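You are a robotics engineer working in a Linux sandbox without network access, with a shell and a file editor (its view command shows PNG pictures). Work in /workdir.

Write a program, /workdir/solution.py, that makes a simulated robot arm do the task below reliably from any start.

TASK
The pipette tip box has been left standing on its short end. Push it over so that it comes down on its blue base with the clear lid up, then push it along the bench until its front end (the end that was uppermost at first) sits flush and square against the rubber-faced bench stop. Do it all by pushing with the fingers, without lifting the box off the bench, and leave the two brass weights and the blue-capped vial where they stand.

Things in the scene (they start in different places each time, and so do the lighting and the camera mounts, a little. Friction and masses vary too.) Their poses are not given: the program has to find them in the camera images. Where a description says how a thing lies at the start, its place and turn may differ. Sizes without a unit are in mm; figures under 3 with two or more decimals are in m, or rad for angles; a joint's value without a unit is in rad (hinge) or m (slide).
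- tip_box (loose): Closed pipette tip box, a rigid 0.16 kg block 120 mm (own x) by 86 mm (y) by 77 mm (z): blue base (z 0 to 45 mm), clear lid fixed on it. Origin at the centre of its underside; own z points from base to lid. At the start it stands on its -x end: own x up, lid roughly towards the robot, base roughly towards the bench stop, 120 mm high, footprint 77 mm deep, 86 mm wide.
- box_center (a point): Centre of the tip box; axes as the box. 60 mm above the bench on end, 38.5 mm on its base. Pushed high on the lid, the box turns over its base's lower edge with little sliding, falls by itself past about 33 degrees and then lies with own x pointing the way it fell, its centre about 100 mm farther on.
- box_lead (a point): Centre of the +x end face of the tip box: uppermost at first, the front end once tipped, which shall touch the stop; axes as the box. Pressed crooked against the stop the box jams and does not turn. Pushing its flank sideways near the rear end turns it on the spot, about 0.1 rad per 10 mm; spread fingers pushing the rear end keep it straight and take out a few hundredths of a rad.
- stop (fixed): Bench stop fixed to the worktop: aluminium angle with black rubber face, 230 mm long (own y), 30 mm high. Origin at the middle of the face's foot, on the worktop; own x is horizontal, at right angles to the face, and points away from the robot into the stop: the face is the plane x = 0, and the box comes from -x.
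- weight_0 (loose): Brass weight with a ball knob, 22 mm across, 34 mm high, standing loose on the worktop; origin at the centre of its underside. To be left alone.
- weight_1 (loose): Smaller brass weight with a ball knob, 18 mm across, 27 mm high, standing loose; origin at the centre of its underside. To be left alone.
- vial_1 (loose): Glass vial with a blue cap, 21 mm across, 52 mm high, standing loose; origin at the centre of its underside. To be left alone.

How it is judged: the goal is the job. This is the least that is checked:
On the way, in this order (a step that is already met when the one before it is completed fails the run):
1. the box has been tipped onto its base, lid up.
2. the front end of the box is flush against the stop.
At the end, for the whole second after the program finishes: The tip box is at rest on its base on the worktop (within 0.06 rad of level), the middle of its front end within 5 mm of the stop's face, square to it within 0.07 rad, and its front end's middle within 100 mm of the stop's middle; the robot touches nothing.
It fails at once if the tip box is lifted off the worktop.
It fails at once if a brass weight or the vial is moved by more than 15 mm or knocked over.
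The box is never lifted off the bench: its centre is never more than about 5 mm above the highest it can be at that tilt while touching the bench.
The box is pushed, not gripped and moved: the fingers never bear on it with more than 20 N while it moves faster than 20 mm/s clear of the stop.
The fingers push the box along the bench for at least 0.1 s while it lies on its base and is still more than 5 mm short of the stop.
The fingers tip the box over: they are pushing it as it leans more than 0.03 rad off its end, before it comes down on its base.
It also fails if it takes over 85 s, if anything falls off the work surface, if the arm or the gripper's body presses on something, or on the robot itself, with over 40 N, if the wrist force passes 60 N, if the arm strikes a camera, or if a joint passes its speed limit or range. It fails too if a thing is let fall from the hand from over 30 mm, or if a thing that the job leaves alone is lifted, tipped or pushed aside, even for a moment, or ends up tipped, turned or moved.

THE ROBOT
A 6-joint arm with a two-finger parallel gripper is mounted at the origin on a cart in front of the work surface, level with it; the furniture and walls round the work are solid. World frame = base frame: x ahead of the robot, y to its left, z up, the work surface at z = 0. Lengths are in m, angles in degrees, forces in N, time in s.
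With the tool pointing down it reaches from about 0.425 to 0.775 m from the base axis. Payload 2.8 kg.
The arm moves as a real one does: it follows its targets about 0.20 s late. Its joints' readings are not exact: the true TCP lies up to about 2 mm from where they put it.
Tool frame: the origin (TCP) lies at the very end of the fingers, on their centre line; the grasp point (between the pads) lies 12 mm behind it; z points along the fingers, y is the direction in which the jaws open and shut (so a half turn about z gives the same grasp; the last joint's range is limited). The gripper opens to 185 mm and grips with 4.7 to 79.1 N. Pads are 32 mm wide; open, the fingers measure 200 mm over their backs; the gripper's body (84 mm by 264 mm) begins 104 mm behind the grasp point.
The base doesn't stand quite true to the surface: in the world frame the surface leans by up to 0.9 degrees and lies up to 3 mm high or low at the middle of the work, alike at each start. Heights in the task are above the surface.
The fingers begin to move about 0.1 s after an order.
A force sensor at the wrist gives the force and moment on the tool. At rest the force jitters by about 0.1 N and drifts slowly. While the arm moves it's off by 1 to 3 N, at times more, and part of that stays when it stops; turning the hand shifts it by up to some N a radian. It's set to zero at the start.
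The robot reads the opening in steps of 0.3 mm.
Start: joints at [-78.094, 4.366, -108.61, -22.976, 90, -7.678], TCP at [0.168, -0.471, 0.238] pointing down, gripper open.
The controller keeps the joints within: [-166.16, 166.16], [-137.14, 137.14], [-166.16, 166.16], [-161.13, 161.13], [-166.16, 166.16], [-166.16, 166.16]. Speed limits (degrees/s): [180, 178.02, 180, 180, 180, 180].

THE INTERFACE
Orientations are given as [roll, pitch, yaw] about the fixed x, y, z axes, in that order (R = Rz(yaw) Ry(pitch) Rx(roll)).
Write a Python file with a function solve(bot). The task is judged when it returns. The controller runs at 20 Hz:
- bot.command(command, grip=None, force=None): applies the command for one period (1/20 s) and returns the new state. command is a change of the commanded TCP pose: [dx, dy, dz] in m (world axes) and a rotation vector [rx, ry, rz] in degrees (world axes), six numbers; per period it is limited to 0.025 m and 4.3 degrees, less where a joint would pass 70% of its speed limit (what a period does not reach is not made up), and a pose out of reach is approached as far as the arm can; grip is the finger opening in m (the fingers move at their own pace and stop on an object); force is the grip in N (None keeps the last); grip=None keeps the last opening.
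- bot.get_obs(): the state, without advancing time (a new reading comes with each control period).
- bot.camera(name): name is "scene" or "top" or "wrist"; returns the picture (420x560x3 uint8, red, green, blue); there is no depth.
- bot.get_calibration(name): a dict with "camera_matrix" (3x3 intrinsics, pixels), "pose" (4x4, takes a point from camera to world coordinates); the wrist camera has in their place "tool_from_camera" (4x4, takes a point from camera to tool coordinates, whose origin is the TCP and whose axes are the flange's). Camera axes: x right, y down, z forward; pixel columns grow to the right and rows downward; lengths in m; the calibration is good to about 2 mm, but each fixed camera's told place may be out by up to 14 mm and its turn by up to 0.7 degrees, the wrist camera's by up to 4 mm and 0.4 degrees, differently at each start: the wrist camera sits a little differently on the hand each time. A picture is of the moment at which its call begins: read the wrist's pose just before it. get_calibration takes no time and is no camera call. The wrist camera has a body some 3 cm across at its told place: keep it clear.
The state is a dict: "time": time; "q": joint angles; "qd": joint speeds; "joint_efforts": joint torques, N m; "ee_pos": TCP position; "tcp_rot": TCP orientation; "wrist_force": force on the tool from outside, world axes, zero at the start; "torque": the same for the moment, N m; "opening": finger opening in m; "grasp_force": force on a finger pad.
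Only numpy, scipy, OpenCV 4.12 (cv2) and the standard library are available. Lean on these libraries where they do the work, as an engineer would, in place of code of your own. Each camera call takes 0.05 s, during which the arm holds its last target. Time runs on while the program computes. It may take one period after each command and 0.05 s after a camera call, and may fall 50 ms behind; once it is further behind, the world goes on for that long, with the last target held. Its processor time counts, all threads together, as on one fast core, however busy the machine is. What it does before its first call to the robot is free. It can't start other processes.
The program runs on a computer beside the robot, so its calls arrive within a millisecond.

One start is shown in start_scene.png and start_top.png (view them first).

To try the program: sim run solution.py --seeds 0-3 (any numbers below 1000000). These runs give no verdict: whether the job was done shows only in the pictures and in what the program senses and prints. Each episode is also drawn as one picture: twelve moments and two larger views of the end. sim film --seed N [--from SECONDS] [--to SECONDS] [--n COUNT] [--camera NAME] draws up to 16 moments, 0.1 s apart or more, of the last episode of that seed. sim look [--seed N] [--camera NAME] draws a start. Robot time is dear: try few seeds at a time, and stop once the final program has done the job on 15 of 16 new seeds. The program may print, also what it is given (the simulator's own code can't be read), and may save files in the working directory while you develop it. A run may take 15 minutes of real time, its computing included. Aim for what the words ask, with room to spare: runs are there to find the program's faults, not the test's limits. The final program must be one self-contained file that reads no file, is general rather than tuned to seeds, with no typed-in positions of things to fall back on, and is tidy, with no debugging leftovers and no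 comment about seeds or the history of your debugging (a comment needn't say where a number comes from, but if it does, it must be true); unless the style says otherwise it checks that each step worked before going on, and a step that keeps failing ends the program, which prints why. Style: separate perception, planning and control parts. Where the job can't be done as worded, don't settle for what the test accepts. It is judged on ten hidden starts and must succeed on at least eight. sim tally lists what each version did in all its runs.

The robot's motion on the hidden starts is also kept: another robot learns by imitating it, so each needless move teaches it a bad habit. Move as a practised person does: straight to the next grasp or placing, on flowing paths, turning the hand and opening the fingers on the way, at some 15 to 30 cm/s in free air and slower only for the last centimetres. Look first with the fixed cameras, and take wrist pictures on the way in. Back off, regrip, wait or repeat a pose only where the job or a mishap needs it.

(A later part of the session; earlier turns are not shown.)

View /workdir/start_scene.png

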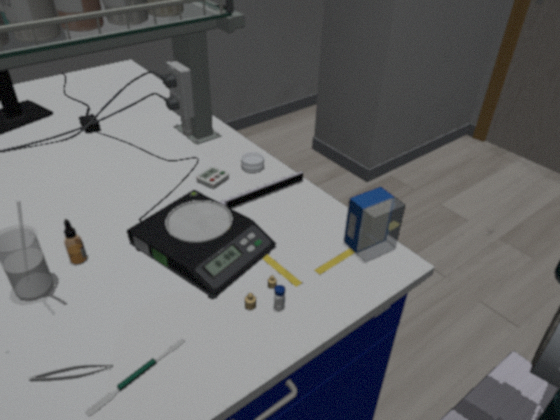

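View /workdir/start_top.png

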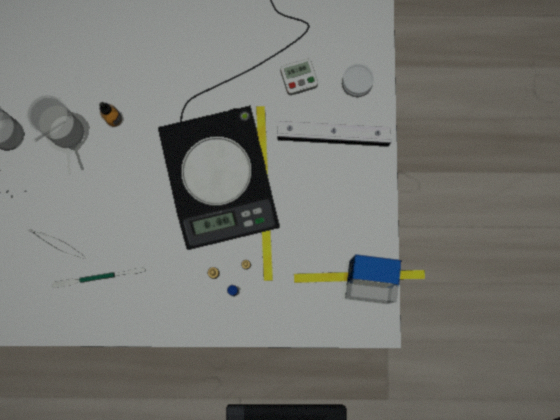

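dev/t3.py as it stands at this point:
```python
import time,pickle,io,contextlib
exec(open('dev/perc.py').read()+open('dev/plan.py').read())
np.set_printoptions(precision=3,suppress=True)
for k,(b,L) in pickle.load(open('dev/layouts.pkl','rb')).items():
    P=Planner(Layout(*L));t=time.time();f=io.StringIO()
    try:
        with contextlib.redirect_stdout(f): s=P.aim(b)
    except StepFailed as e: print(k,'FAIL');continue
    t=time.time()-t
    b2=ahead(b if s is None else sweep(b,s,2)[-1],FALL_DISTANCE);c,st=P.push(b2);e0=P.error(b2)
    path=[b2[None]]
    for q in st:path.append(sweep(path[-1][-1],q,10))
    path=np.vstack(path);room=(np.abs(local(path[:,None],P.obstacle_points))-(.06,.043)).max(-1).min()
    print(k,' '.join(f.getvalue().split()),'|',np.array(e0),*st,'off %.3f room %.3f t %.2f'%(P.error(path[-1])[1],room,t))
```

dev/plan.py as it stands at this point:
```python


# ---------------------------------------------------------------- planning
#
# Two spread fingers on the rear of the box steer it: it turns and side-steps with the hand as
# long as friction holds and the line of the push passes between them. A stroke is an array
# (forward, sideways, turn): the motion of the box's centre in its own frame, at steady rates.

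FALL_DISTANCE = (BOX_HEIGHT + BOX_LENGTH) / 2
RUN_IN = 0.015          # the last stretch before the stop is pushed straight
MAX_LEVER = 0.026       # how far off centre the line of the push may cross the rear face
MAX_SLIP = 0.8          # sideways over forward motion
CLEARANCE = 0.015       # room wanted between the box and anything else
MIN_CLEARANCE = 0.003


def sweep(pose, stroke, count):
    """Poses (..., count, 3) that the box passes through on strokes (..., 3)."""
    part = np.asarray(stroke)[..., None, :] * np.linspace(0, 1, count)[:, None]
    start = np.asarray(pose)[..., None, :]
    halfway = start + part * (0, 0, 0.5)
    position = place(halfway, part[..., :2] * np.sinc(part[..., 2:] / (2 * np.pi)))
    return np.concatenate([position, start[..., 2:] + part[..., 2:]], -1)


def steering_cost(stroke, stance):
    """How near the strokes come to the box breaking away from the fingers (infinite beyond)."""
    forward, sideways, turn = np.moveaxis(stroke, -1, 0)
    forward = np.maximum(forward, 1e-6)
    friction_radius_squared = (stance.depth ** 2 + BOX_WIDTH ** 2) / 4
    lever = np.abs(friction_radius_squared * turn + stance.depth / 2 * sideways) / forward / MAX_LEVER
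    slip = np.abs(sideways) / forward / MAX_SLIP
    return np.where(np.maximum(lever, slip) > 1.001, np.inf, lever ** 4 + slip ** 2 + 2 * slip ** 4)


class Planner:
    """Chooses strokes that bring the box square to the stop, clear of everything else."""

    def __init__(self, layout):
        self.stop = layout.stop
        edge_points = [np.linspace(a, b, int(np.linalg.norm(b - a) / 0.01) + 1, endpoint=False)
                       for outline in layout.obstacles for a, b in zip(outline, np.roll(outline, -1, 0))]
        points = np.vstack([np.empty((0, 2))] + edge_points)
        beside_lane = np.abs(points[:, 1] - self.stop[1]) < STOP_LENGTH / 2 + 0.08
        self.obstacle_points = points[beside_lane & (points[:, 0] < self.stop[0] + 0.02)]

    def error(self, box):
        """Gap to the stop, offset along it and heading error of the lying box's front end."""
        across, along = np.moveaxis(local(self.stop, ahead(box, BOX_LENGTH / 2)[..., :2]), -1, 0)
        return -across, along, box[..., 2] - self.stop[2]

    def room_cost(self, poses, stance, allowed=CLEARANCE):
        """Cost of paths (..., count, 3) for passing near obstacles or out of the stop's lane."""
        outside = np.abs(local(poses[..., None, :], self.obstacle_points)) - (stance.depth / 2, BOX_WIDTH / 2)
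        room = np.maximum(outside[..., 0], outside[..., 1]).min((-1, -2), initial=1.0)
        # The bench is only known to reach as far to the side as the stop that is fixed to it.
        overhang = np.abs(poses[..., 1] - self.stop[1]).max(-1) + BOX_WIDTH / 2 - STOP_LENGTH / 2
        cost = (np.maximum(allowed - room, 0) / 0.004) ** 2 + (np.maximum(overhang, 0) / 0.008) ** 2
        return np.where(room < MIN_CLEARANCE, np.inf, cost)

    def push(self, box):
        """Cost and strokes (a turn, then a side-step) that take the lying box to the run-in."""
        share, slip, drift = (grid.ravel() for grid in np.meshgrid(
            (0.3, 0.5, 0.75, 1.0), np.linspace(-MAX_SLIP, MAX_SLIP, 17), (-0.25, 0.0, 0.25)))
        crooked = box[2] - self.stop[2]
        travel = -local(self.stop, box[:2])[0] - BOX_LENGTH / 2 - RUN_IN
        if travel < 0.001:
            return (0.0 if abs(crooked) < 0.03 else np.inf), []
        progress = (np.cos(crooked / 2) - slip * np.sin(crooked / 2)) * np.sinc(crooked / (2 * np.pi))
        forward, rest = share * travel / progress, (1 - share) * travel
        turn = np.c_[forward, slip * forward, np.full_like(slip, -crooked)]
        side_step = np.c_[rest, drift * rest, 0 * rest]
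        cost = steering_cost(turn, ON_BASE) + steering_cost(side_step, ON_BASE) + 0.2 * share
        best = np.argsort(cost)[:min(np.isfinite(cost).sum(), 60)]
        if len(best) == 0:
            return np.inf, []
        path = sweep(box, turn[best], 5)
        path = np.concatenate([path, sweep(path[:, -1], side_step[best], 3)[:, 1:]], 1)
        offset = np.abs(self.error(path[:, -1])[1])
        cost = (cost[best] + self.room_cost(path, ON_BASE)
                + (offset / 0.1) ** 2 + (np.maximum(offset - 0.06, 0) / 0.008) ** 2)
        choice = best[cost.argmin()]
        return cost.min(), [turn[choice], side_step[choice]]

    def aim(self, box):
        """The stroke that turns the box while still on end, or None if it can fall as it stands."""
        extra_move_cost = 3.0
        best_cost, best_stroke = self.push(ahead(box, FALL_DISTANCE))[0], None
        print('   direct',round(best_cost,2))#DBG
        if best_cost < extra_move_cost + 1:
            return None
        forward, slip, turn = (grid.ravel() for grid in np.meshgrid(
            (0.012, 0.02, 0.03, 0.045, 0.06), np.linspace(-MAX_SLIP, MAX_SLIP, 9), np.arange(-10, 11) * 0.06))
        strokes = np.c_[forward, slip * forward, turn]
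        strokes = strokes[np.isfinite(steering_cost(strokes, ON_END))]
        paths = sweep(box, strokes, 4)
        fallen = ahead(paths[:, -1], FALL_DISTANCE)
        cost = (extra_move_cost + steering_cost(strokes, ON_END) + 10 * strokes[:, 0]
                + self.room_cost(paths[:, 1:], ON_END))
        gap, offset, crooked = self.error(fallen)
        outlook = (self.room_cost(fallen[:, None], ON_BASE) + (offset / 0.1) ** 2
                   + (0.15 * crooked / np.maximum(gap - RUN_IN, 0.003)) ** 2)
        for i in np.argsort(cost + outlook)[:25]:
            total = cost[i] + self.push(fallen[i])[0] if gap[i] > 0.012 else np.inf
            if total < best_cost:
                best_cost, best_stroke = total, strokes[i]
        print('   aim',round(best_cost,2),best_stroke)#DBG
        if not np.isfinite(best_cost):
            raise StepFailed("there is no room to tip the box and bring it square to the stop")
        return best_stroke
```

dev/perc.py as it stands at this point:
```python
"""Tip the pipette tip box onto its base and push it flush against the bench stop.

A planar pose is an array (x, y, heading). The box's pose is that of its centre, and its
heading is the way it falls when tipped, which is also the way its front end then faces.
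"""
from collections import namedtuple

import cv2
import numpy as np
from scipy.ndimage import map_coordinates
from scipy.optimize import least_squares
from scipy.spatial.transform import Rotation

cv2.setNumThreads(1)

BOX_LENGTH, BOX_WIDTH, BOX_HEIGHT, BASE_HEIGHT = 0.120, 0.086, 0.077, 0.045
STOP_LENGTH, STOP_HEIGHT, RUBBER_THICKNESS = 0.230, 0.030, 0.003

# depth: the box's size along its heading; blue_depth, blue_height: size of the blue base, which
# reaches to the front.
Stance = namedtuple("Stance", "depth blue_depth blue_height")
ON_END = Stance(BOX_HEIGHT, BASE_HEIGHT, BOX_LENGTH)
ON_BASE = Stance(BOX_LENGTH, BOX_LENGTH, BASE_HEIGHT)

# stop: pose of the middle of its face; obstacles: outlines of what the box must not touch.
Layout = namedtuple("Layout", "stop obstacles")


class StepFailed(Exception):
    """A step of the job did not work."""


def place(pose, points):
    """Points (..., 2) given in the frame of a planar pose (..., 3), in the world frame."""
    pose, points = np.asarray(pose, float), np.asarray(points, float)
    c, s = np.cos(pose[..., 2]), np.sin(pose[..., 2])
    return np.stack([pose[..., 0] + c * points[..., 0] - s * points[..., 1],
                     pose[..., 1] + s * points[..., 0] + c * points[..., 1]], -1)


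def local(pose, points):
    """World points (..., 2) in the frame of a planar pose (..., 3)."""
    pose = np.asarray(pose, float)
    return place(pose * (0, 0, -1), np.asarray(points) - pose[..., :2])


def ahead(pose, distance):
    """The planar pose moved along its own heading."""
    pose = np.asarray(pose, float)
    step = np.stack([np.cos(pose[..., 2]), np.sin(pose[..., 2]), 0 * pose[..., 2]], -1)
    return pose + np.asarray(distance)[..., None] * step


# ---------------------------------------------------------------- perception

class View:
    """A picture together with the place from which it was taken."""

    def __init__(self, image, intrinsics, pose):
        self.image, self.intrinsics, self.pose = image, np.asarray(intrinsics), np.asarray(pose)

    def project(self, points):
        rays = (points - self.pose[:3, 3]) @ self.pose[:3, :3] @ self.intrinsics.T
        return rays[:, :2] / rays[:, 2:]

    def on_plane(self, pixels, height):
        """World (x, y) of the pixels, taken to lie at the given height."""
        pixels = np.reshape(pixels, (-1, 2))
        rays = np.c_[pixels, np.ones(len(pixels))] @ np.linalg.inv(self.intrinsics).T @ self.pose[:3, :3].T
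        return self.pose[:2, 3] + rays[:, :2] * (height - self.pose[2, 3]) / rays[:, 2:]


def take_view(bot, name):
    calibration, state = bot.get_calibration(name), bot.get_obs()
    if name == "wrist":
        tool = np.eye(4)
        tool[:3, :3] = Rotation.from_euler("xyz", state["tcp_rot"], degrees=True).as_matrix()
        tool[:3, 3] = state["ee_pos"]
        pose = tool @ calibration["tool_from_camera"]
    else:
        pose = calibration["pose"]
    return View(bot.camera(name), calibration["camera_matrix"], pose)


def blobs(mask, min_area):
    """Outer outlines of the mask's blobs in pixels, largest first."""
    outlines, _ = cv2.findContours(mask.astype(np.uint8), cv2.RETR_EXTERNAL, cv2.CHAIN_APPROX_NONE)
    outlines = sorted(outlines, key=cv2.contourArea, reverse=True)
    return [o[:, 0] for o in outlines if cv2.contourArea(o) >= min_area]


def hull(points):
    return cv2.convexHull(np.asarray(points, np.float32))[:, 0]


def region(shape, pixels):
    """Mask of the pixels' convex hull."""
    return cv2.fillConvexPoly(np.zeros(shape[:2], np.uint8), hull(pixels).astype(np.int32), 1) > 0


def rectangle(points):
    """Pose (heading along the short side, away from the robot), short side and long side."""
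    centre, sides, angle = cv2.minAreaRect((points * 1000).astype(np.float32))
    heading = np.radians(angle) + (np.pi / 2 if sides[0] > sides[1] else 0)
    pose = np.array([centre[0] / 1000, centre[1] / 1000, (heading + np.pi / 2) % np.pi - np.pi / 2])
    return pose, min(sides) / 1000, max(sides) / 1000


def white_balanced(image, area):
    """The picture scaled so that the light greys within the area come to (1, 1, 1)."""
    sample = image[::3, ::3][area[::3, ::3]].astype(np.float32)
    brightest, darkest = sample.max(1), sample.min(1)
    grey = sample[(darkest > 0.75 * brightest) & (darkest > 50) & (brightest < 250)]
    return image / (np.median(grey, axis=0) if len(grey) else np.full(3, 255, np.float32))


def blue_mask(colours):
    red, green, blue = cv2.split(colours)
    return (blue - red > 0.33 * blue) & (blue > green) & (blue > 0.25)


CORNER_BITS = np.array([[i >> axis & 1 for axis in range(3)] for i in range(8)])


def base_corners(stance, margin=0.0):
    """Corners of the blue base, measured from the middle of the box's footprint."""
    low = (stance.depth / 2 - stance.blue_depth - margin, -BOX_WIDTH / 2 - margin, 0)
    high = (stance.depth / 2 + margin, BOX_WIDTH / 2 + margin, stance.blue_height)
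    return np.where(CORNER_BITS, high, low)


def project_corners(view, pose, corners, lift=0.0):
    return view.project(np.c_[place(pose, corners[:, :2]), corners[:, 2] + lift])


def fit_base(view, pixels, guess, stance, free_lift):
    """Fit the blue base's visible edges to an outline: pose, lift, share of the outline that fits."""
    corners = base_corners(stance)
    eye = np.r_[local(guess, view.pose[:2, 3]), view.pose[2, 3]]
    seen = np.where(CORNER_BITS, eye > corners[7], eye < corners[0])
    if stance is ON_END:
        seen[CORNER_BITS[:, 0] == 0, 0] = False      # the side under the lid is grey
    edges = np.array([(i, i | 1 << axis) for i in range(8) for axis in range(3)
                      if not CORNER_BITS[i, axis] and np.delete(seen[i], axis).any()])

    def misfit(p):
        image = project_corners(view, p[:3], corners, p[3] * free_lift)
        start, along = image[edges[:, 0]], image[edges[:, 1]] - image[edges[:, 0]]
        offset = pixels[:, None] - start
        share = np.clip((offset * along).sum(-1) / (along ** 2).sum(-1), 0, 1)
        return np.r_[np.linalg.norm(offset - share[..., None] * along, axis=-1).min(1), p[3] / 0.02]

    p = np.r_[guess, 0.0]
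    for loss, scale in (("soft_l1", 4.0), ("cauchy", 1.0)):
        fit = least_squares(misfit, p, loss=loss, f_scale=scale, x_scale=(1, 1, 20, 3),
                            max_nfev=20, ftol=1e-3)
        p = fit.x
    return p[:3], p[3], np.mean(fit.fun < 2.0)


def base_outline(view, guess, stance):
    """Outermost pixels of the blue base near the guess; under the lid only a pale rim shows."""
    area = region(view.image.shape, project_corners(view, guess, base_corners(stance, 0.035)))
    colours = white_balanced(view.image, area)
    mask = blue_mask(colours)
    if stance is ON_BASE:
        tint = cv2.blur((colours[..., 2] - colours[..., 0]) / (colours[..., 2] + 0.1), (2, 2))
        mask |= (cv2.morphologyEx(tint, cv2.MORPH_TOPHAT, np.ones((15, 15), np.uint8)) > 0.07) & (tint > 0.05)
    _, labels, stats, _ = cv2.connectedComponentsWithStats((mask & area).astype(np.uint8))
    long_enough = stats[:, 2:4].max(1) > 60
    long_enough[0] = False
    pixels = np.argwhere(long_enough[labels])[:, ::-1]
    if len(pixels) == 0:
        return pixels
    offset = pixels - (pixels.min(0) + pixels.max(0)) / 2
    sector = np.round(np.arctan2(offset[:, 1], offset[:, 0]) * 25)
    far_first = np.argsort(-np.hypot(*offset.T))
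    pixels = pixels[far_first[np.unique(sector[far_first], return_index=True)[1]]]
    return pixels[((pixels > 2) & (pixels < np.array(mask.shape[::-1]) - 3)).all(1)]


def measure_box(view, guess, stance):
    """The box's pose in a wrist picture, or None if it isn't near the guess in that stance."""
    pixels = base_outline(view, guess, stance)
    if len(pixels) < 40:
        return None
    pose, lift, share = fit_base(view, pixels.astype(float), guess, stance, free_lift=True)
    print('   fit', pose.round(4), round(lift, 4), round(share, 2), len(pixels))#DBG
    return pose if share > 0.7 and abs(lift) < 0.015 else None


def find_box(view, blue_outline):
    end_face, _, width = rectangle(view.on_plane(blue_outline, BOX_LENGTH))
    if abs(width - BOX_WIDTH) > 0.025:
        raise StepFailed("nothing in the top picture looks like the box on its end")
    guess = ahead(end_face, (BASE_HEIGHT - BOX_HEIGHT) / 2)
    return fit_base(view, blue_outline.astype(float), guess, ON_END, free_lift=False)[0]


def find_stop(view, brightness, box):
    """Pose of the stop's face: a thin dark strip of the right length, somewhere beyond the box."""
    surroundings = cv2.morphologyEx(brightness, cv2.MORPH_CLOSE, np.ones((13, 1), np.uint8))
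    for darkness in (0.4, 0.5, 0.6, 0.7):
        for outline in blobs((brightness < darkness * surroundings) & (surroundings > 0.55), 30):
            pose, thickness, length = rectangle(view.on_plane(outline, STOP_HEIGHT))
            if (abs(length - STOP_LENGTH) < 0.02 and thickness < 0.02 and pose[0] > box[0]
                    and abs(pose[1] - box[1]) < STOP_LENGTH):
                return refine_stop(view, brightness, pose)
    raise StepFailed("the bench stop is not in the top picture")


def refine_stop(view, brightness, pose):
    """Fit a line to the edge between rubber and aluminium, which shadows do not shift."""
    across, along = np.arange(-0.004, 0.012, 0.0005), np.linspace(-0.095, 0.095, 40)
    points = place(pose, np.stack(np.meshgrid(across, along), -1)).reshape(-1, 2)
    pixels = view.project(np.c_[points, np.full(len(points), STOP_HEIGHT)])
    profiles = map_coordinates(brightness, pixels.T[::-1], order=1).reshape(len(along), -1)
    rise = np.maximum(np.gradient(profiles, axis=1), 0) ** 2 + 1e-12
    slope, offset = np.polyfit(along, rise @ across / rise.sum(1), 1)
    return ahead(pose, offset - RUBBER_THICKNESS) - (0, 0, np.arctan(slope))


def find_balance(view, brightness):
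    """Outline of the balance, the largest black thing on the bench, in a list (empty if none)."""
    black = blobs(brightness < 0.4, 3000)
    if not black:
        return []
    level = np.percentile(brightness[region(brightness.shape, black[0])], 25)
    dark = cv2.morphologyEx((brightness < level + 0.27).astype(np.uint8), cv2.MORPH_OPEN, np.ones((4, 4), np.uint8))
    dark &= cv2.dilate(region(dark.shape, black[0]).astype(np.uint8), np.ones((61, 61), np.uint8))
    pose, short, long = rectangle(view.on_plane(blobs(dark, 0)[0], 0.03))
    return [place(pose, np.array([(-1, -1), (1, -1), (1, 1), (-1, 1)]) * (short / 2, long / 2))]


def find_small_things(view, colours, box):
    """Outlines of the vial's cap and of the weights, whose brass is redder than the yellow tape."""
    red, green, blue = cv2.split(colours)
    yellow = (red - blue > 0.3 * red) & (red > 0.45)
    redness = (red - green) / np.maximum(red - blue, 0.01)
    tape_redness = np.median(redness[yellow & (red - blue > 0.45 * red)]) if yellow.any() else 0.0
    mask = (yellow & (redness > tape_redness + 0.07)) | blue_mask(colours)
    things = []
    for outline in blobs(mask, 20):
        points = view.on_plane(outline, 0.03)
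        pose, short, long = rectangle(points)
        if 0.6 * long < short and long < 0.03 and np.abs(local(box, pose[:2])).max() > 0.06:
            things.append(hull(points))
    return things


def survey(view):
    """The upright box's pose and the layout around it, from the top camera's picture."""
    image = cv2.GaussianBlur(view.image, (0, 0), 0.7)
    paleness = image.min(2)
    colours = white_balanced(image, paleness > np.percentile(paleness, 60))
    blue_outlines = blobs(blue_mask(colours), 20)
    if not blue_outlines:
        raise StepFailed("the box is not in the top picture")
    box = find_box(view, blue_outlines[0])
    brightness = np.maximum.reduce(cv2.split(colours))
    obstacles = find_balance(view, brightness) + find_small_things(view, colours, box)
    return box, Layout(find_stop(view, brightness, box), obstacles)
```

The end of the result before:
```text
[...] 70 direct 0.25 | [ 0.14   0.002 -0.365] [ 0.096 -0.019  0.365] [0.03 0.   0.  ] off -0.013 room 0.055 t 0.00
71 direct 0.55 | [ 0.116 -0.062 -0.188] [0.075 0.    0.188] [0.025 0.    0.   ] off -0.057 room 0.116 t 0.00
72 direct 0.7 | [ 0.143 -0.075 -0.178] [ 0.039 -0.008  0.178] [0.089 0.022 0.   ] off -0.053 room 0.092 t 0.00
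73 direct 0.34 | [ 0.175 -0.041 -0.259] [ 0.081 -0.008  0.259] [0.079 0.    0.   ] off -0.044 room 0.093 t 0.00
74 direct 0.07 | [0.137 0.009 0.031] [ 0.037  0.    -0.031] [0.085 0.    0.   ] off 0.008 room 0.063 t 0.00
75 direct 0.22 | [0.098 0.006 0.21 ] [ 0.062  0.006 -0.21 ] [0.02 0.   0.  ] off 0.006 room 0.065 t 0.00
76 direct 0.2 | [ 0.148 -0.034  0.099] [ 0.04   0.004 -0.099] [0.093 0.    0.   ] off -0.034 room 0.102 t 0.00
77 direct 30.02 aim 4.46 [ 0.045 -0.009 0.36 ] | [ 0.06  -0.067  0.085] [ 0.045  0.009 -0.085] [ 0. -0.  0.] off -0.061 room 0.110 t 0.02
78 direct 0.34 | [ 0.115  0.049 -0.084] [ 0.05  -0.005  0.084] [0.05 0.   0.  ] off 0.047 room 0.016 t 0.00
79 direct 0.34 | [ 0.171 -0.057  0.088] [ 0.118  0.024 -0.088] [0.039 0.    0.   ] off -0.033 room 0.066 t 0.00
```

```bash
cd /workdir; cat > dev/t4.py <<'E'
import time,pickle
exec(open('dev/perc.py').read()+open('dev/plan.py').read())
np.set_printoptions(precision=3,suppress=True)
D=pickle.load(open('dev/layouts.pkl','rb'))
for k in (0,60,58):
    b,L=D[k];P=Planner(Layout(*L));print(k,b,P.stop,'\n',local(b,L[1][0]),L[1][0],[local(b,o.mean(0)) for o in L[1][1:]])
    forward, slip, turn = (g.ravel() for g in np.meshgrid(np.arange(.01,.11,.01), np.linspace(-.8,.8,9), np.arange(-20, 21) * 0.04))
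    S=np.c_[forward, slip * forward, turn];S=S[np.isfinite(steering_cost(S,ON_END))]
    pa=sweep(b,S,5);c=steering_cost(S,ON_END)+P.room_cost(pa[:,1:],ON_END)
    t=np.array([c[i]+P.push(ahead(pa[i,-1],FALL_DISTANCE))[0] if np.isfinite(c[i]) else np.inf for i in range(len(S))])
    for i in np.argsort(t)[:4]:print('  ',S[i],c[i],t[i],np.array(P.error(ahead(pa[i,-1],FALL_DISTANCE))))
E
python3 dev/t4.py
```

```text
0 [ 0.45  -0.026  0.31 ] [ 0.725 -0.098 -0.14 ] 
 [[ 0.128  0.19 ]
 [ 0.11   0.003]
 [ 0.36  -0.021]
 [ 0.378  0.167]] [[0.514 0.194]
 [0.554 0.01 ]
 [0.8   0.064]
 [0.759 0.248]] [array([0.066, 0.216]), array([0.018, 0.121]), array([0.069, 0.101]), array([ 0.375, -0.113])]
   [ 0.08  -0.016 -0.44 ] 8.576383508100871 9.820598170776266 [0.043 0.037 0.01 ]
   [ 0.09   0.072 -0.16 ] inf inf [0.073 0.177 0.29 ]
   [ 0.1   0.08 -0.8 ] inf inf [ 0.041  0.061 -0.35 ]
   [ 0.1   0.08 -0.76] inf inf [ 0.04   0.069 -0.31 ]
60 [ 0.527 -0.048  0.433] [ 0.735 -0.098  0.092] 
 [[ 0.102  0.221]
 [ 0.061  0.036]
 [ 0.308 -0.02 ]
 [ 0.35   0.166]] [[0.527 0.196]
 [0.567 0.01 ]
 [0.815 0.064]
 [0.775 0.25 ]] [array([0.02 , 0.216]), array([-0.083,  0.133]), array([0.022, 0.102]), array([ 0.312, -0.111])]
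   [ 0.06  -0.012 -0.32 ] 8.266488122579004 8.266488122579004 [-0.017  0.072  0.021]
   [ 0.09   0.072 -0.16 ] inf inf [-0.022  0.191  0.181]
   [ 0.1   0.08 -0.8 ] inf inf [-0.041  0.071 -0.459]
   [ 0.1   0.08 -0.76] inf inf [-0.043  0.079 -0.419]
58 [ 0.518 -0.116 -0.277] [ 0.713 -0.058 -0.097] 
 [[-0.084  0.335]
 [ 0.005  0.169]
 [ 0.226  0.289]
 [ 0.136  0.454]] [[0.529 0.229]
 [0.57  0.045]
 [0.814 0.1  ]
 [0.773 0.283]] [array([-0.137,  0.323]), array([-0.112,  0.238]), array([-0.061,  0.197])]
   [0.07 0.   0.16] 0.007355687734277391 0.007355687734277391 [-0.04  -0.086 -0.02 ]
   [0.08 0.   0.2 ] 0.010526780039072044 0.010526780039072044 [-0.05 -0.08  0.02]
   [0.06 0.   0.16] 0.01362731963734568 0.01362731963734568 [-0.03  -0.085 -0.02 ]
   [0.07 0.   0.2 ] 0.017958222007513173 0.017958222007513173 [-0.04  -0.079  0.02 ]
```

```bash
cd /workdir; cat > dev/plan.py <<'E'


# ---------------------------------------------------------------- planning
#
# Fingers that bear flat on a face steer the box: it turns and side-steps with the hand as long
# as friction holds and the line of the push stays within their span. A stroke is an array
# (forward, sideways, turn): the motion of the box's centre in its own frame, at steady rates.

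FINGER_WIDTH = 0.032
SPREAD, STRADDLE = 0.056, 0.116     # openings for pushing the rear, and a flank with one pad
STANDOFF = 0.012                    # gap at which the fingers come down beside a face
FALL_DISTANCE = (BOX_HEIGHT + BOX_LENGTH) / 2
RUN_IN = 0.015                      # the last stretch before the stop is pushed straight
MAX_SLIP = 0.8                      # motion along the pushed face over motion into it
CLEARANCE, MIN_CLEARANCE = 0.015, 0.003
SQUARE = 0.03                       # heading error that counts as square to the stop

# In the box's frame. direction: angle of the push; point: middle of the contact; span: how far
# from that the line of the push may pass; hand: place of the TCP; effort: cost of going there.
Contact = namedtuple("Contact", "direction point span hand opening effort")


def rear_contact(stance):
    face = -stance.depth / 2
    return Contact(0.0, (face, 0.0), 0.026, (face - FINGER_WIDTH / 2, 0.0), SPREAD, 3.0)


def flank_contact(side, along):
    """One pad on the left (+1) or right (-1) flank; the other finger stays clear of the box."""
    return Contact(-side * np.pi / 2, (along, side * BOX_WIDTH / 2), 0.010,
                   (along, side * (BOX_WIDTH - STRADDLE) / 2), STRADDLE, 5.0)


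def hand_poses(box, contact, gap=0.0):
    """Planar poses of the hand for box poses (..., 3), with the fingers a gap off the face."""
    box = np.asarray(box)
    offset = place((*contact.hand, contact.direction), (-gap, 0.0))
    return np.concatenate([place(box, offset), box[..., 2:]], -1)


def sweep(pose, stroke, count):
    """Poses (..., count, 3) that the box passes through on strokes (..., 3)."""
    part = np.asarray(stroke)[..., None, :] * np.linspace(0, 1, count)[:, None]
    start = np.asarray(pose)[..., None, :]
    halfway = start + part * (0, 0, 0.5)
    position = place(halfway, part[..., :2] * np.sinc(part[..., 2:] / (2 * np.pi)))
    return np.concatenate([position, start[..., 2:] + part[..., 2:]], -1)


def steering_cost(strokes, stance, contact):
    """How near the strokes come to the box breaking away from the fingers (infinite beyond)."""
    frame = (0.0, 0.0, contact.direction)
    into, along = local(frame, strokes[:, :2]).T
    into = np.maximum(into, 1e-6)
    face, middle = local(frame, contact.point)
    friction_radius_squared = (stance.depth ** 2 + BOX_WIDTH ** 2) / 4
    push_line = (face * along - friction_radius_squared * strokes[:, 2]) / into
    lever, slip = np.abs(push_line - middle) / contact.span, np.abs(along) / into / MAX_SLIP
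    return np.where(np.maximum(lever, slip) > 1.001, np.inf, lever ** 4 + slip ** 2 + 2 * slip ** 4)


def combinations(*values):
    return [grid.ravel() for grid in np.meshgrid(*values)]


class Planner:
    """Chooses strokes that bring the box square to the stop, clear of everything else."""

    def __init__(self, layout):
        self.stop = layout.stop
        edge_points = [np.linspace(a, b, int(np.linalg.norm(b - a) / 0.01) + 1, endpoint=False)
                       for outline in layout.obstacles for a, b in zip(outline, np.roll(outline, -1, 0))]
        points = np.vstack([np.empty((0, 2))] + edge_points)
        near_lane = np.abs(points[:, 1] - self.stop[1]) < STOP_LENGTH / 2 + 0.08
        self.obstacle_points = points[near_lane & (points[:, 0] < self.stop[0] + 0.02)]

    def shift(self, offset):
        self.stop = self.stop + (*offset, 0.0)
        self.obstacle_points = self.obstacle_points + offset

    def error(self, box):
        """Gap to the stop, offset along it and heading error of the lying box's front end."""
        front = local(self.stop, ahead(box, BOX_LENGTH / 2)[..., :2])
        return -front[..., 0], front[..., 1], box[..., 2] - self.stop[2]

    def room_cost(self, paths, depth, width):
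        """Cost of a rectangle's paths (..., count, 3) for passing near the obstacles."""
        outside = np.abs(local(paths[..., None, :], self.obstacle_points)) - (depth / 2, width / 2)
        room = np.maximum(outside[..., 0], outside[..., 1]).min((-1, -2), initial=1.0)
        return np.where(room < MIN_CLEARANCE, np.inf, (np.maximum(CLEARANCE - room, 0) / 0.004) ** 2)

    def path_cost(self, paths, stance):
        """Cost of the box's paths; the bench is only known to reach as far aside as the stop."""
        overhang = np.abs(paths[..., 1] - self.stop[1]).max(-1) + (BOX_WIDTH - STOP_LENGTH) / 2
        return self.room_cost(paths, stance.depth, BOX_WIDTH) + (np.maximum(overhang, 0) / 0.008) ** 2

    @staticmethod
    def offset_cost(offset):
        """Cost of meeting the stop off its middle, steep where the box would stick out past its end."""
        return (offset / 0.1) ** 2 + (np.maximum(np.abs(offset) - 0.06, 0) / 0.008) ** 2

    def push(self, box):
        """Cost and strokes (a turn, then a side-step) that take the lying box to the run-in."""
        _, offset, crooked = self.error(box)
        travel = -local(self.stop, box[:2])[0] - BOX_LENGTH / 2 - RUN_IN
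        if travel < 0.004:
            return (self.offset_cost(offset) if abs(crooked) < SQUARE else np.inf), []
        share, slip, drift = combinations((0.3, 0.5, 0.75, 1.0), np.linspace(-MAX_SLIP, MAX_SLIP, 17),
                                          (-0.25, 0.0, 0.25))
        progress = (np.cos(crooked / 2) - slip * np.sin(crooked / 2)) * np.sinc(crooked / (2 * np.pi))
        forward, rest = share * travel / progress, (1 - share) * travel
        turn = np.c_[forward, slip * forward, np.full_like(slip, -crooked)]
        side_step = np.c_[rest, drift * rest, 0 * rest]
        rear = rear_contact(ON_BASE)
        cost = steering_cost(turn, ON_BASE, rear) + steering_cost(side_step, ON_BASE, rear) + 0.2 * share
        easy = np.argsort(cost)[:80]
        paths = sweep(box, turn[easy], 5)
        paths = np.concatenate([paths, sweep(paths[:, -1], side_step[easy], 3)[:, 1:]], 1)
        cost = cost[easy] + self.path_cost(paths, ON_BASE) + self.offset_cost(self.error(paths[:, -1])[1])
        choice = easy[cost.argmin()]
        return cost.min(), [turn[choice], side_step[choice]]

    def nudges(self, box, stance, contact):
        """Strokes from one contact, with their costs and the poses in which the box then lies."""
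        turns = np.r_[np.arange(-10, 11) * 0.05, self.stop[2] - box[2]]
        into, slip, turn = combinations((0.005, 0.008, 0.013, 0.02, 0.03, 0.045, 0.06),
                                        np.linspace(-MAX_SLIP, MAX_SLIP, 9), turns)
        strokes = np.c_[place((0.0, 0.0, contact.direction), np.c_[into, slip * into]), turn]
        cost = contact.effort + steering_cost(strokes, stance, contact) + 10 * into
        strokes, cost = strokes[np.isfinite(cost)], cost[np.isfinite(cost)]
        paths = sweep(box, strokes, 4)
        hands = hand_poses(paths[:, [0, -1]], contact, STANDOFF)
        cost += self.path_cost(paths[:, 1:], stance) + self.room_cost(hands, FINGER_WIDTH, contact.opening + 0.02)
        return strokes, cost, ahead(paths[:, -1], FALL_DISTANCE if stance is ON_END else 0.0)

    def nudge(self, box, stance, good_enough):
        """The (contact, stroke) that sets the box up for what follows, or None if it needs none."""
        if stance is ON_END:
            lying, least_gap = ahead(box, FALL_DISTANCE), RUN_IN + 0.005
            contacts = [rear_contact(stance)] + [flank_contact(s, x) for s in (1, -1) for x in (0.0, 0.02)]
        else:
            lying, least_gap = box, min(self.error(box)[0], 0.0) - 0.001
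            contacts = [flank_contact(s, -0.04) for s in (1, -1)]
        best_cost, best = self.push(lying)[0], None
        print('   direct',round(best_cost,2))#DBG
        if best_cost < good_enough:
            return None
        for contact in contacts:
            if contact.effort > best_cost:
                continue
            strokes, cost, lying = self.nudges(box, stance, contact)
            gap, offset, crooked = self.error(lying)
            cost[gap < least_gap] = np.inf
            outlook = (self.path_cost(lying[:, None], ON_BASE) + self.offset_cost(offset)
                       + (0.15 * crooked / np.maximum(gap - RUN_IN, 0.003)) ** 2)
            for i in np.argsort(cost + outlook)[:10]:
                total = cost[i] + self.push(lying[i])[0] if cost[i] < best_cost else np.inf
                if total < best_cost:
                    best_cost, best = total, (contact, strokes[i])
        print('   nudge',round(best_cost,2),best and (round(best[0].direction,1),best[0].point,best[1]))#DBG
        if not np.isfinite(best_cost):
            raise StepFailed("there is no room to bring the box square to the stop")
        return best
E
cat > dev/ctrl.py <<'E'


# ---------------------------------------------------------------- control
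#
# The hand points straight down throughout; a waypoint is an array (x, y, z, yaw) of the TCP.

PERIOD, LAG = 0.05, 0.2
ACCELERATION = 0.5
TURN_RADIUS = 0.2           # a turn of the hand counts as travel on this radius
TRAVEL_SPEED, NEAR_SPEED, PUSH_SPEED, CREEP_SPEED = 0.28, 0.16, 0.08, 0.008
PUSH_HEIGHT, TIP_HEIGHT = 0.022, 0.090
TIP_ANGLE = 0.72            # safely past the lean at which the box falls by itself
TOUCH_FORCE, COLLISION_FORCE = 3.0, 30.0
ATTEMPTS = 3


def waypoints(poses, height):
    poses = np.asarray(poses)
    return np.insert(poses, 2, height, axis=-1)


def curve(*controls):
    """Waypoints along the Bezier curve with these control points."""
    return BPoly(np.array(controls)[:, None], (0, 1))(np.linspace(0, 1, 40))


class Arm:
    """Runs the hand along paths, carrying its speed over from one to the next."""

    def __init__(self, bot):
        self.bot, self.speed = bot, 0.0
        self.target = self.position()

    def position(self):
        state = self.bot.get_obs()
        return np.r_[state["ee_pos"], np.radians(state["tcp_rot"][2])]

    def force(self):
        return np.array(self.bot.get_obs()["wrist_force"])

    def step(self, waypoint, opening=None):
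        change = waypoint - self.target
        self.bot.command([*change[:3], 0.0, 0.0, np.degrees(change[3])], grip=opening)
        self.target = waypoint

    def hold(self, seconds):
        self.speed = 0.0
        for _ in range(round(seconds / PERIOD)):
            self.step(self.target)

    def follow(self, *legs, end_speed=0.0, opening=None, until=None):
        """Follow legs (waypoints, top speed). Returns True if `until` cut the move short."""
        points = np.vstack([self.target] + [leg for leg, _ in legs])
        limits = np.concatenate([[legs[0][1]]] + [np.full(len(leg), speed) for leg, speed in legs])
        limits[-1] = min(limits[-1], end_speed)
        lengths = np.linalg.norm(np.diff(points, axis=0) * (1, 1, 1, TURN_RADIUS), axis=1) + 1e-9
        distance = np.r_[0.0, np.cumsum(lengths)]
        braking = np.minimum.accumulate((limits ** 2 + 2 * ACCELERATION * distance)[::-1])[::-1]
        squared_limits = braking - 2 * ACCELERATION * distance
        path = interp1d(distance, points, axis=0)
        done = 0.0
        while done < distance[-1]:
            allowed = np.sqrt(max(np.interp(done + self.speed * PERIOD / 2, distance, squared_limits), 0))
            self.speed = max(min(self.speed + ACCELERATION * PERIOD, allowed), CREEP_SPEED)
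            done = min(done + self.speed * PERIOD, distance[-1])
            self.step(path(done), opening)
            if np.linalg.norm(self.force()) > COLLISION_FORCE:
                self.step(path(max(done - 0.02, 0.0)))
                self.hold(2 * LAG)
                raise StepFailed("the hand ran into something")
            if until and until():
                self.speed = 0.0
                return True
        return False


class Job:
    """The steps of the job, each checked with the wrist camera before the next."""

    def __init__(self, bot):
        self.bot, self.arm = bot, Arm(bot)
        self.box, layout = survey(take_view(bot, "top"))
        self.planner = Planner(layout)
        self.stance = ON_END
        print('top',self.box,layout.stop)#DBG

    def hand(self, contact, gap, height):
        return waypoints(hand_poses(self.box, contact, gap), height)

    def sight(self, guess, stance):
        """Look for the box, again after a moment if need be, and note where it is."""
        for attempt in range(ATTEMPTS):
            if attempt:
                self.arm.hold(LAG)
            pose = measure_box(take_view(self.bot, "wrist"), guess, stance)
            if pose is not None:
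                print('   t',self.bot.get_obs()['time'],'sight err',(local(guess,pose[:2])*1000).round(1),round(pose[2]-guess[2],3))#DBG
                self.box, self.stance = pose, stance
                return True
        return False

    def resight(self, when):
        if not self.sight(self.box, self.stance):
            raise StepFailed(f"the box is not to be seen where it should be {when}")

    def approach(self, contact):
        """Swing in above the box; seeing it close up corrects the top camera's offset."""
        start, hover = self.arm.target, self.hand(contact, STANDOFF + 0.01, BOX_LENGTH + 0.04)
        on_the_way, above = start + 0.45 * (hover - start), hover + 0.08 * (start - hover)
        on_the_way[2], above[2:] = start[2], (hover[2] + 0.06, hover[3])
        self.arm.follow((curve(start, on_the_way, above, hover), TRAVEL_SPEED),
                        end_speed=0.12, opening=contact.opening)
        surveyed = self.box
        self.resight("at the start")
        self.planner.shift((self.box - surveyed)[:2])

    def come_down(self, contact, height):
        """The leg that takes the fingers down beside a face and curves in to touch it."""
        start, beside = self.arm.target, self.hand(contact, STANDOFF, height)
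        level = self.hand(contact, STANDOFF, start[2] - 0.2 * (start[2] - height))
        return curve(start, level, level, beside, beside, self.hand(contact, 0.0, height)), NEAR_SPEED

    def stroke_legs(self, contact, strokes):
        """The legs that push the box through the strokes; notes where that leaves it."""
        legs = [self.come_down(contact, PUSH_HEIGHT)]
        for stroke in strokes:
            poses = sweep(self.box, stroke, 20)
            legs.append((waypoints(hand_poses(poses, contact), PUSH_HEIGHT), PUSH_SPEED))
            self.box = poses[-1]
        return legs

    def go_over(self, contact, clear_of):
        """Let go of the box at one contact and move across it to above another."""
        top = (BOX_LENGTH if self.stance is ON_END else BOX_HEIGHT) + 0.02
        off, up = self.hand(clear_of, STANDOFF, PUSH_HEIGHT), self.hand(clear_of, STANDOFF, top)
        self.arm.follow((curve(self.arm.target, off, off, up), NEAR_SPEED), end_speed=0.1)
        there = self.hand(contact, STANDOFF + 0.005, top)
        rise = (0.0, 0.0, 0.025, 0.0)
        self.arm.follow((curve(up, up + rise, there + rise, there), NEAR_SPEED),
                        end_speed=0.06, opening=contact.opening)

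    def set_up(self, nudge):
        """Turn and shift the box by a nudge, ending with the fingers behind it, raised."""
        contact, stroke = nudge
        rear = rear_contact(self.stance)
        self.arm.follow(*self.stroke_legs(contact, [stroke]))
        if contact == rear:
            off = self.hand(rear, STANDOFF, PUSH_HEIGHT)
            self.arm.follow((curve(self.arm.target, off, self.hand(rear, STANDOFF, TIP_HEIGHT - 0.01)), NEAR_SPEED),
                            end_speed=0.08)
        else:
            self.go_over(rear, contact)
        self.resight("after turning it")

    def make_way(self):
        """Nudge the box for as long as it could not be brought square to the stop from where it is."""
        for _ in range(ATTEMPTS):
            nudge = self.planner.nudge(self.box, self.stance, good_enough=25.0)
            if nudge is None:
                return
            rear = rear_contact(self.stance)
            if nudge[0] != rear:
                self.go_over(nudge[0], rear)
            self.set_up(nudge)
        raise StepFailed("the box could not be lined up with the stop")

    def tip(self):
        """Push high on the lid, following its arc about the base's lower edge so as not to slide it."""
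        for attempt in range(ATTEMPTS):
            self.make_way()
            lean = np.linspace(0.0, TIP_ANGLE + 0.1 * attempt, 20)
            advance = BOX_HEIGHT * (1 - np.cos(lean)) + TIP_HEIGHT * np.sin(lean)
            height = BOX_HEIGHT * np.sin(lean) + TIP_HEIGHT * np.cos(lean)
            rear = rear_contact(ON_END)
            arc = waypoints(ahead(hand_poses(self.box, rear), advance), height)
            self.arm.follow(self.come_down(rear, TIP_HEIGHT), (arc, PUSH_SPEED))
            fallen = ahead(self.box, FALL_DISTANCE)
            behind = waypoints(hand_poses(fallen, rear_contact(ON_BASE), STANDOFF), BOX_HEIGHT + 0.025)
            self.arm.follow((curve(arc[-1], np.r_[behind[:2], arc[-1, 2], behind[3]], behind), 0.055),
                            end_speed=0.055)
            if self.sight(fallen, ON_BASE):
                return
            back = self.hand(rear, STANDOFF + 0.01, BOX_LENGTH + 0.04)
            self.arm.follow((curve(behind, np.r_[behind[:2], back[2:]], back), NEAR_SPEED))
            if not self.sight(self.box, ON_END):
                raise StepFailed("the box neither lies on its base nor stands on its end")
        raise StepFailed("the box will not tip over")

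    def press_home(self):
        """Push the last stretch slowly until the stop is felt. Returns whether it was."""
        rear, heading = rear_contact(ON_BASE), self.planner.stop[2]
        direction = np.array([np.cos(heading), np.sin(heading), 0.0, 0.0])
        hand_seen = self.arm.position()
        self.resight("near the stop")
        home = self.arm.target + direction * (self.planner.error(self.box)[0]
                                              - (self.arm.target - hand_seen) @ direction)
        home[3] = heading
        forces = []

        def felt():
            forces.append(-self.arm.force() @ direction[:3])
            DBG.append((round((self.arm.position()-home)@direction*1000,1),round(forces[-1],1)))#DBG
            return len(forces) > 3 and min(forces[-2:]) > np.median(forces[:-2]) + TOUCH_FORCE

        DBG=[]#DBG
        slow_from = max((self.arm.target - home) @ direction, -0.004)
        touched = self.arm.follow((curve(self.arm.target, home + slow_from * direction), 0.03),
                                  (curve(home + slow_from * direction, home + 0.012 * direction), CREEP_SPEED),
                                  until=felt)
        print('   press',touched,' '.join('%s:%s'%d for d in DBG))#DBG
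        self.box = ahead(self.box, (self.arm.position() - hand_seen) @ direction)
        self.arm.step(self.arm.position() * (1, 1, 0, 0) + self.arm.target * (0, 0, 1, 1))
        off, up = self.hand(rear, STANDOFF, PUSH_HEIGHT), self.hand(rear, STANDOFF, BOX_HEIGHT + 0.05)
        self.arm.follow((curve(self.arm.target, off, off, up), NEAR_SPEED))
        self.arm.hold(LAG)
        return touched

    def push_to_stop(self):
        for _ in range(ATTEMPTS):
            self.make_way()
            _, strokes = self.planner.push(self.box)
            print('   strokes',strokes)#DBG
            self.arm.follow(*self.stroke_legs(rear_contact(ON_BASE), strokes), end_speed=0.03)
            touched = self.press_home()
            self.resight("at the stop")
            gap, offset, crooked = self.planner.error(self.box)
            print(f"gap {gap * 1000:.1f} mm, offset {offset * 1000:.0f} mm, {crooked:.3f} rad off square, "
                  f"stop {'felt' if touched else 'not felt'}")
            if touched and abs(crooked) < SQUARE and gap < 0.008 and abs(offset) < 0.095:
                return
        raise StepFailed("the box does not come to sit flush against the stop")

    def run(self):
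        nudge = self.planner.nudge(self.box, ON_END, good_enough=4.0)
        self.approach(nudge[0] if nudge else rear_contact(ON_END))
        if nudge:
            self.set_up(nudge)
        self.tip()
        self.push_to_stop()


def solve(bot):
    try:
        Job(bot).run()
    except StepFailed as reason:
        print(f"Stopped: {reason}.")
    else:
        print("The box lies on its base, flush against the stop.")
E
sed -i 's/^from scipy.ndimage/from scipy.interpolate import BPoly, interp1d\nfrom scipy.ndimage/' dev/perc.py
cat > dev/wrap.py <<'E'


import pickle,time
np.set_printoptions(precision=4,suppress=True,linewidth=200)
_solve=solve
class Rec:
    def __init__(s,b): s.b=b;s.log=[];s.pics=[]
    def __getattr__(s,n): return getattr(s.b,n)
    def command(s,c,**k):
        o=s.b.command(c,**k);s.log.append((c,o));return o
    def camera(s,n):
        o=s.b.get_obs();im=s.b.camera(n);s.pics.append((n,o,s.b.get_calibration(n),im));return im
def solve(bot):
    r=Rec(bot)
    try: _solve(r)
    finally:
        f='/workdir/dev/rec/%d.pkl'%(time.time()*1000%1e9);print(f)
        pickle.dump((r.log,r.pics),open(f,'wb'))
E
mkdir -p dev/rec; cat > dev/build.sh <<'E'
cd /workdir; cat dev/perc.py dev/plan.py dev/ctrl.py dev/wrap.py > dev/dbg.py; cat dev/perc.py dev/plan.py dev/ctrl.py | grep -v '#DBG' > solution.py
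E
sh dev/build.sh
sed -i 's/s=P.aim(b)/s=P.nudge(b,ON_END,4.);s=s and s[1]/' dev/t3.py; python3 dev/t3.py | grep -E 'nudge|FAIL'; sim run dev/dbg.py --seeds 1
```

```text
0 direct inf nudge 5.6 (-1.6, (0.02, 0.043), array([ 0.009, -0.045, -0.4 ])) | [ 0.105 -0.001  0.05 ] [ 0.027  0.003 -0.05 ] [0.063 0.    0.   ] off -0.000 room 0.040 t 0.04
7 direct inf nudge 4.62 (0.0, (-0.0385, 0.0), array([ 0.06, 0. , -0.45])) | [ 0.086  0.014 -0.088] [ 0.036 -0.004  0.088] [0.035 0.    0.   ] off 0.015 room 0.015 t 0.02
9 direct 6.79 nudge 3.84 (0.0, (-0.0385, 0.0), array([ 0.03 , 0.006, -0.2 ])) | [0.037 0.05  0.029] [ 0.011  0.001 -0.029] [0.011 0.    0.   ] off 0.050 room 0.017 t 0.02
13 direct inf nudge 5.74 (-1.6, (0.02, 0.043), array([ 0. , -0.03, -0.15])) | [ 0.144 -0.01  -0.326] [ 0.098 -0.01   0.326] [0.031 0.    0.   ] off -0.016 room 0.038 t 0.03
22 direct inf nudge 4.91 (0.0, (-0.0385, 0.0), array([ 0.06 , -0.012, -0.3 ])) | [ 0.036  0.045 -0.071] [ 0.021 -0.004  0.071] [0. 0. 0.] off 0.044 room 0.017 t 0.02
30 direct inf nudge 3.92 (0.0, (-0.0385, 0.0), array([ 0.03, 0. , -0.15])) | [ 0.085  0.036 -0.201] [ 0.053 -0.011  0.201] [0.017 0.    0.   ] off 0.032 room 0.015 t 0.01
37 direct 72.19 nudge 4.79 (0.0, (-0.0385, 0.0), array([0.06, 0. , 0.4 ])) | [ 0.048 -0.066 -0.001] [0.01  0.    0.001] [0.023 0.006 0.   ] off -0.061 room 0.122 t 0.02
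43 direct 4.86 nudge 4.01 (0.0, (-0.0385, 0.0), array([0.045, 0. , 0.2 ])) | [ 0.131 -0.061 -0.078] [0.035 0.    0.078] [0.081 0.    0.   ] off -0.058 room 0.127 t 0.02
44 direct inf nudge 4.2 (0.0, (-0.0385, 0.0), array([ 0.045, 0. , -0.2 ])) | [ 0.093  0.044 -0.342] [ 0.078 -0.016  0.342] [0. 0. 0.] off 0.036 room 0.015 t 0.02
58 direct 45.87 nudge 5.58 (1.6, (0.02, -0.043), array([0. , 0.03, 0.18])) | [ 0.027 -0.046  0.   ] [ 0.004  0.    -0.   ] [0.008 0.    0.   ] off -0.046 room 0.093 t 0.05
60 direct inf nudge 5.65 (-1.6, (0.02, 0.043), array([ 0. , -0.045, -0.341])) | [ 0.037  0.025 -0.   ] [0.006 0.    0.   ] [0.015 0.    0.   ] off 0.025 room 0.055 t 0.04
66 direct inf nudge 5.01 (0.0, (-0.0385, 0.0), array([ 0.045, -0.018, -0.1 ])) | [ 0.047  0.05  -0.015] [ 0.01  -0.001  0.015] [0.022 0.    0.   ] off 0.050 room 0.014 t 0.01
77 direct 30.02 nudge 4.51 (0.0, (-0.0385, 0.0), array([0.06, 0. , 0.35])) | [ 0.044 -0.061  0.075] [ 0.022  0.004 -0.075] [0.007 0.    0.   ] off -0.060 room 0.109 t 0.02
seed 1: ran (10.0 s)
  peaks (forces smoothed over 0.04 s; joint_speed as a share of its limit): {'wrist_N': 31.77, 'joint_speed': 0.23}
  printed:
    top [ 0.4775 -0.108  -0.155 ] [ 0.751  -0.0753  0.1073]
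       direct 0.43
       fit [ 0.4874 -0.1264 -0.163 ] -0.004 0.99 158
       t 2.3 sight err [ 12.7 -16.6] -0.008
       direct 0.45
       fit [ 0.585  -0.144  -0.1568] 0.0005 0.93 157
       t 4.65 sight err [ 0.6 -1.5] 0.006
       direct 0.46
       strokes [array([ 0.081 , -0.0081,  0.2641]), array([0.0263, 0.    , 0.    ])]
       fit [ 0.6797 -0.15    0.1096] 0.0001 0.9 123
       t 7.0 sight err [-11.7   2.5] 0.002
       press True -21.2:-0.7 -19.6:0.5 -18.4:0.7 -17.2:0.8 -15.9:0.3 -14.4:0.2 -12.9:0.4 -11.4:-0.0 -9.9:-0.1 -8.4:-0.0 -6.9:-0.3 -5.7:-0.5 -4.8:-0.3 -4.1:-0.3 -3.6:-0.2 -3.1:-0.1 -2.7:-0.1 -2.2:-0.3 -1.8:-0.5 -1.4:-0.4 -1.0:-0.3 -0.8:12.8 -0.8:17.6
    Stopped: the hand ran into something.
    /workdir/dev/rec/214123116.pkl
seed 1 drawn, picture: /workdir/pics/film_7_1.png
1 run
```

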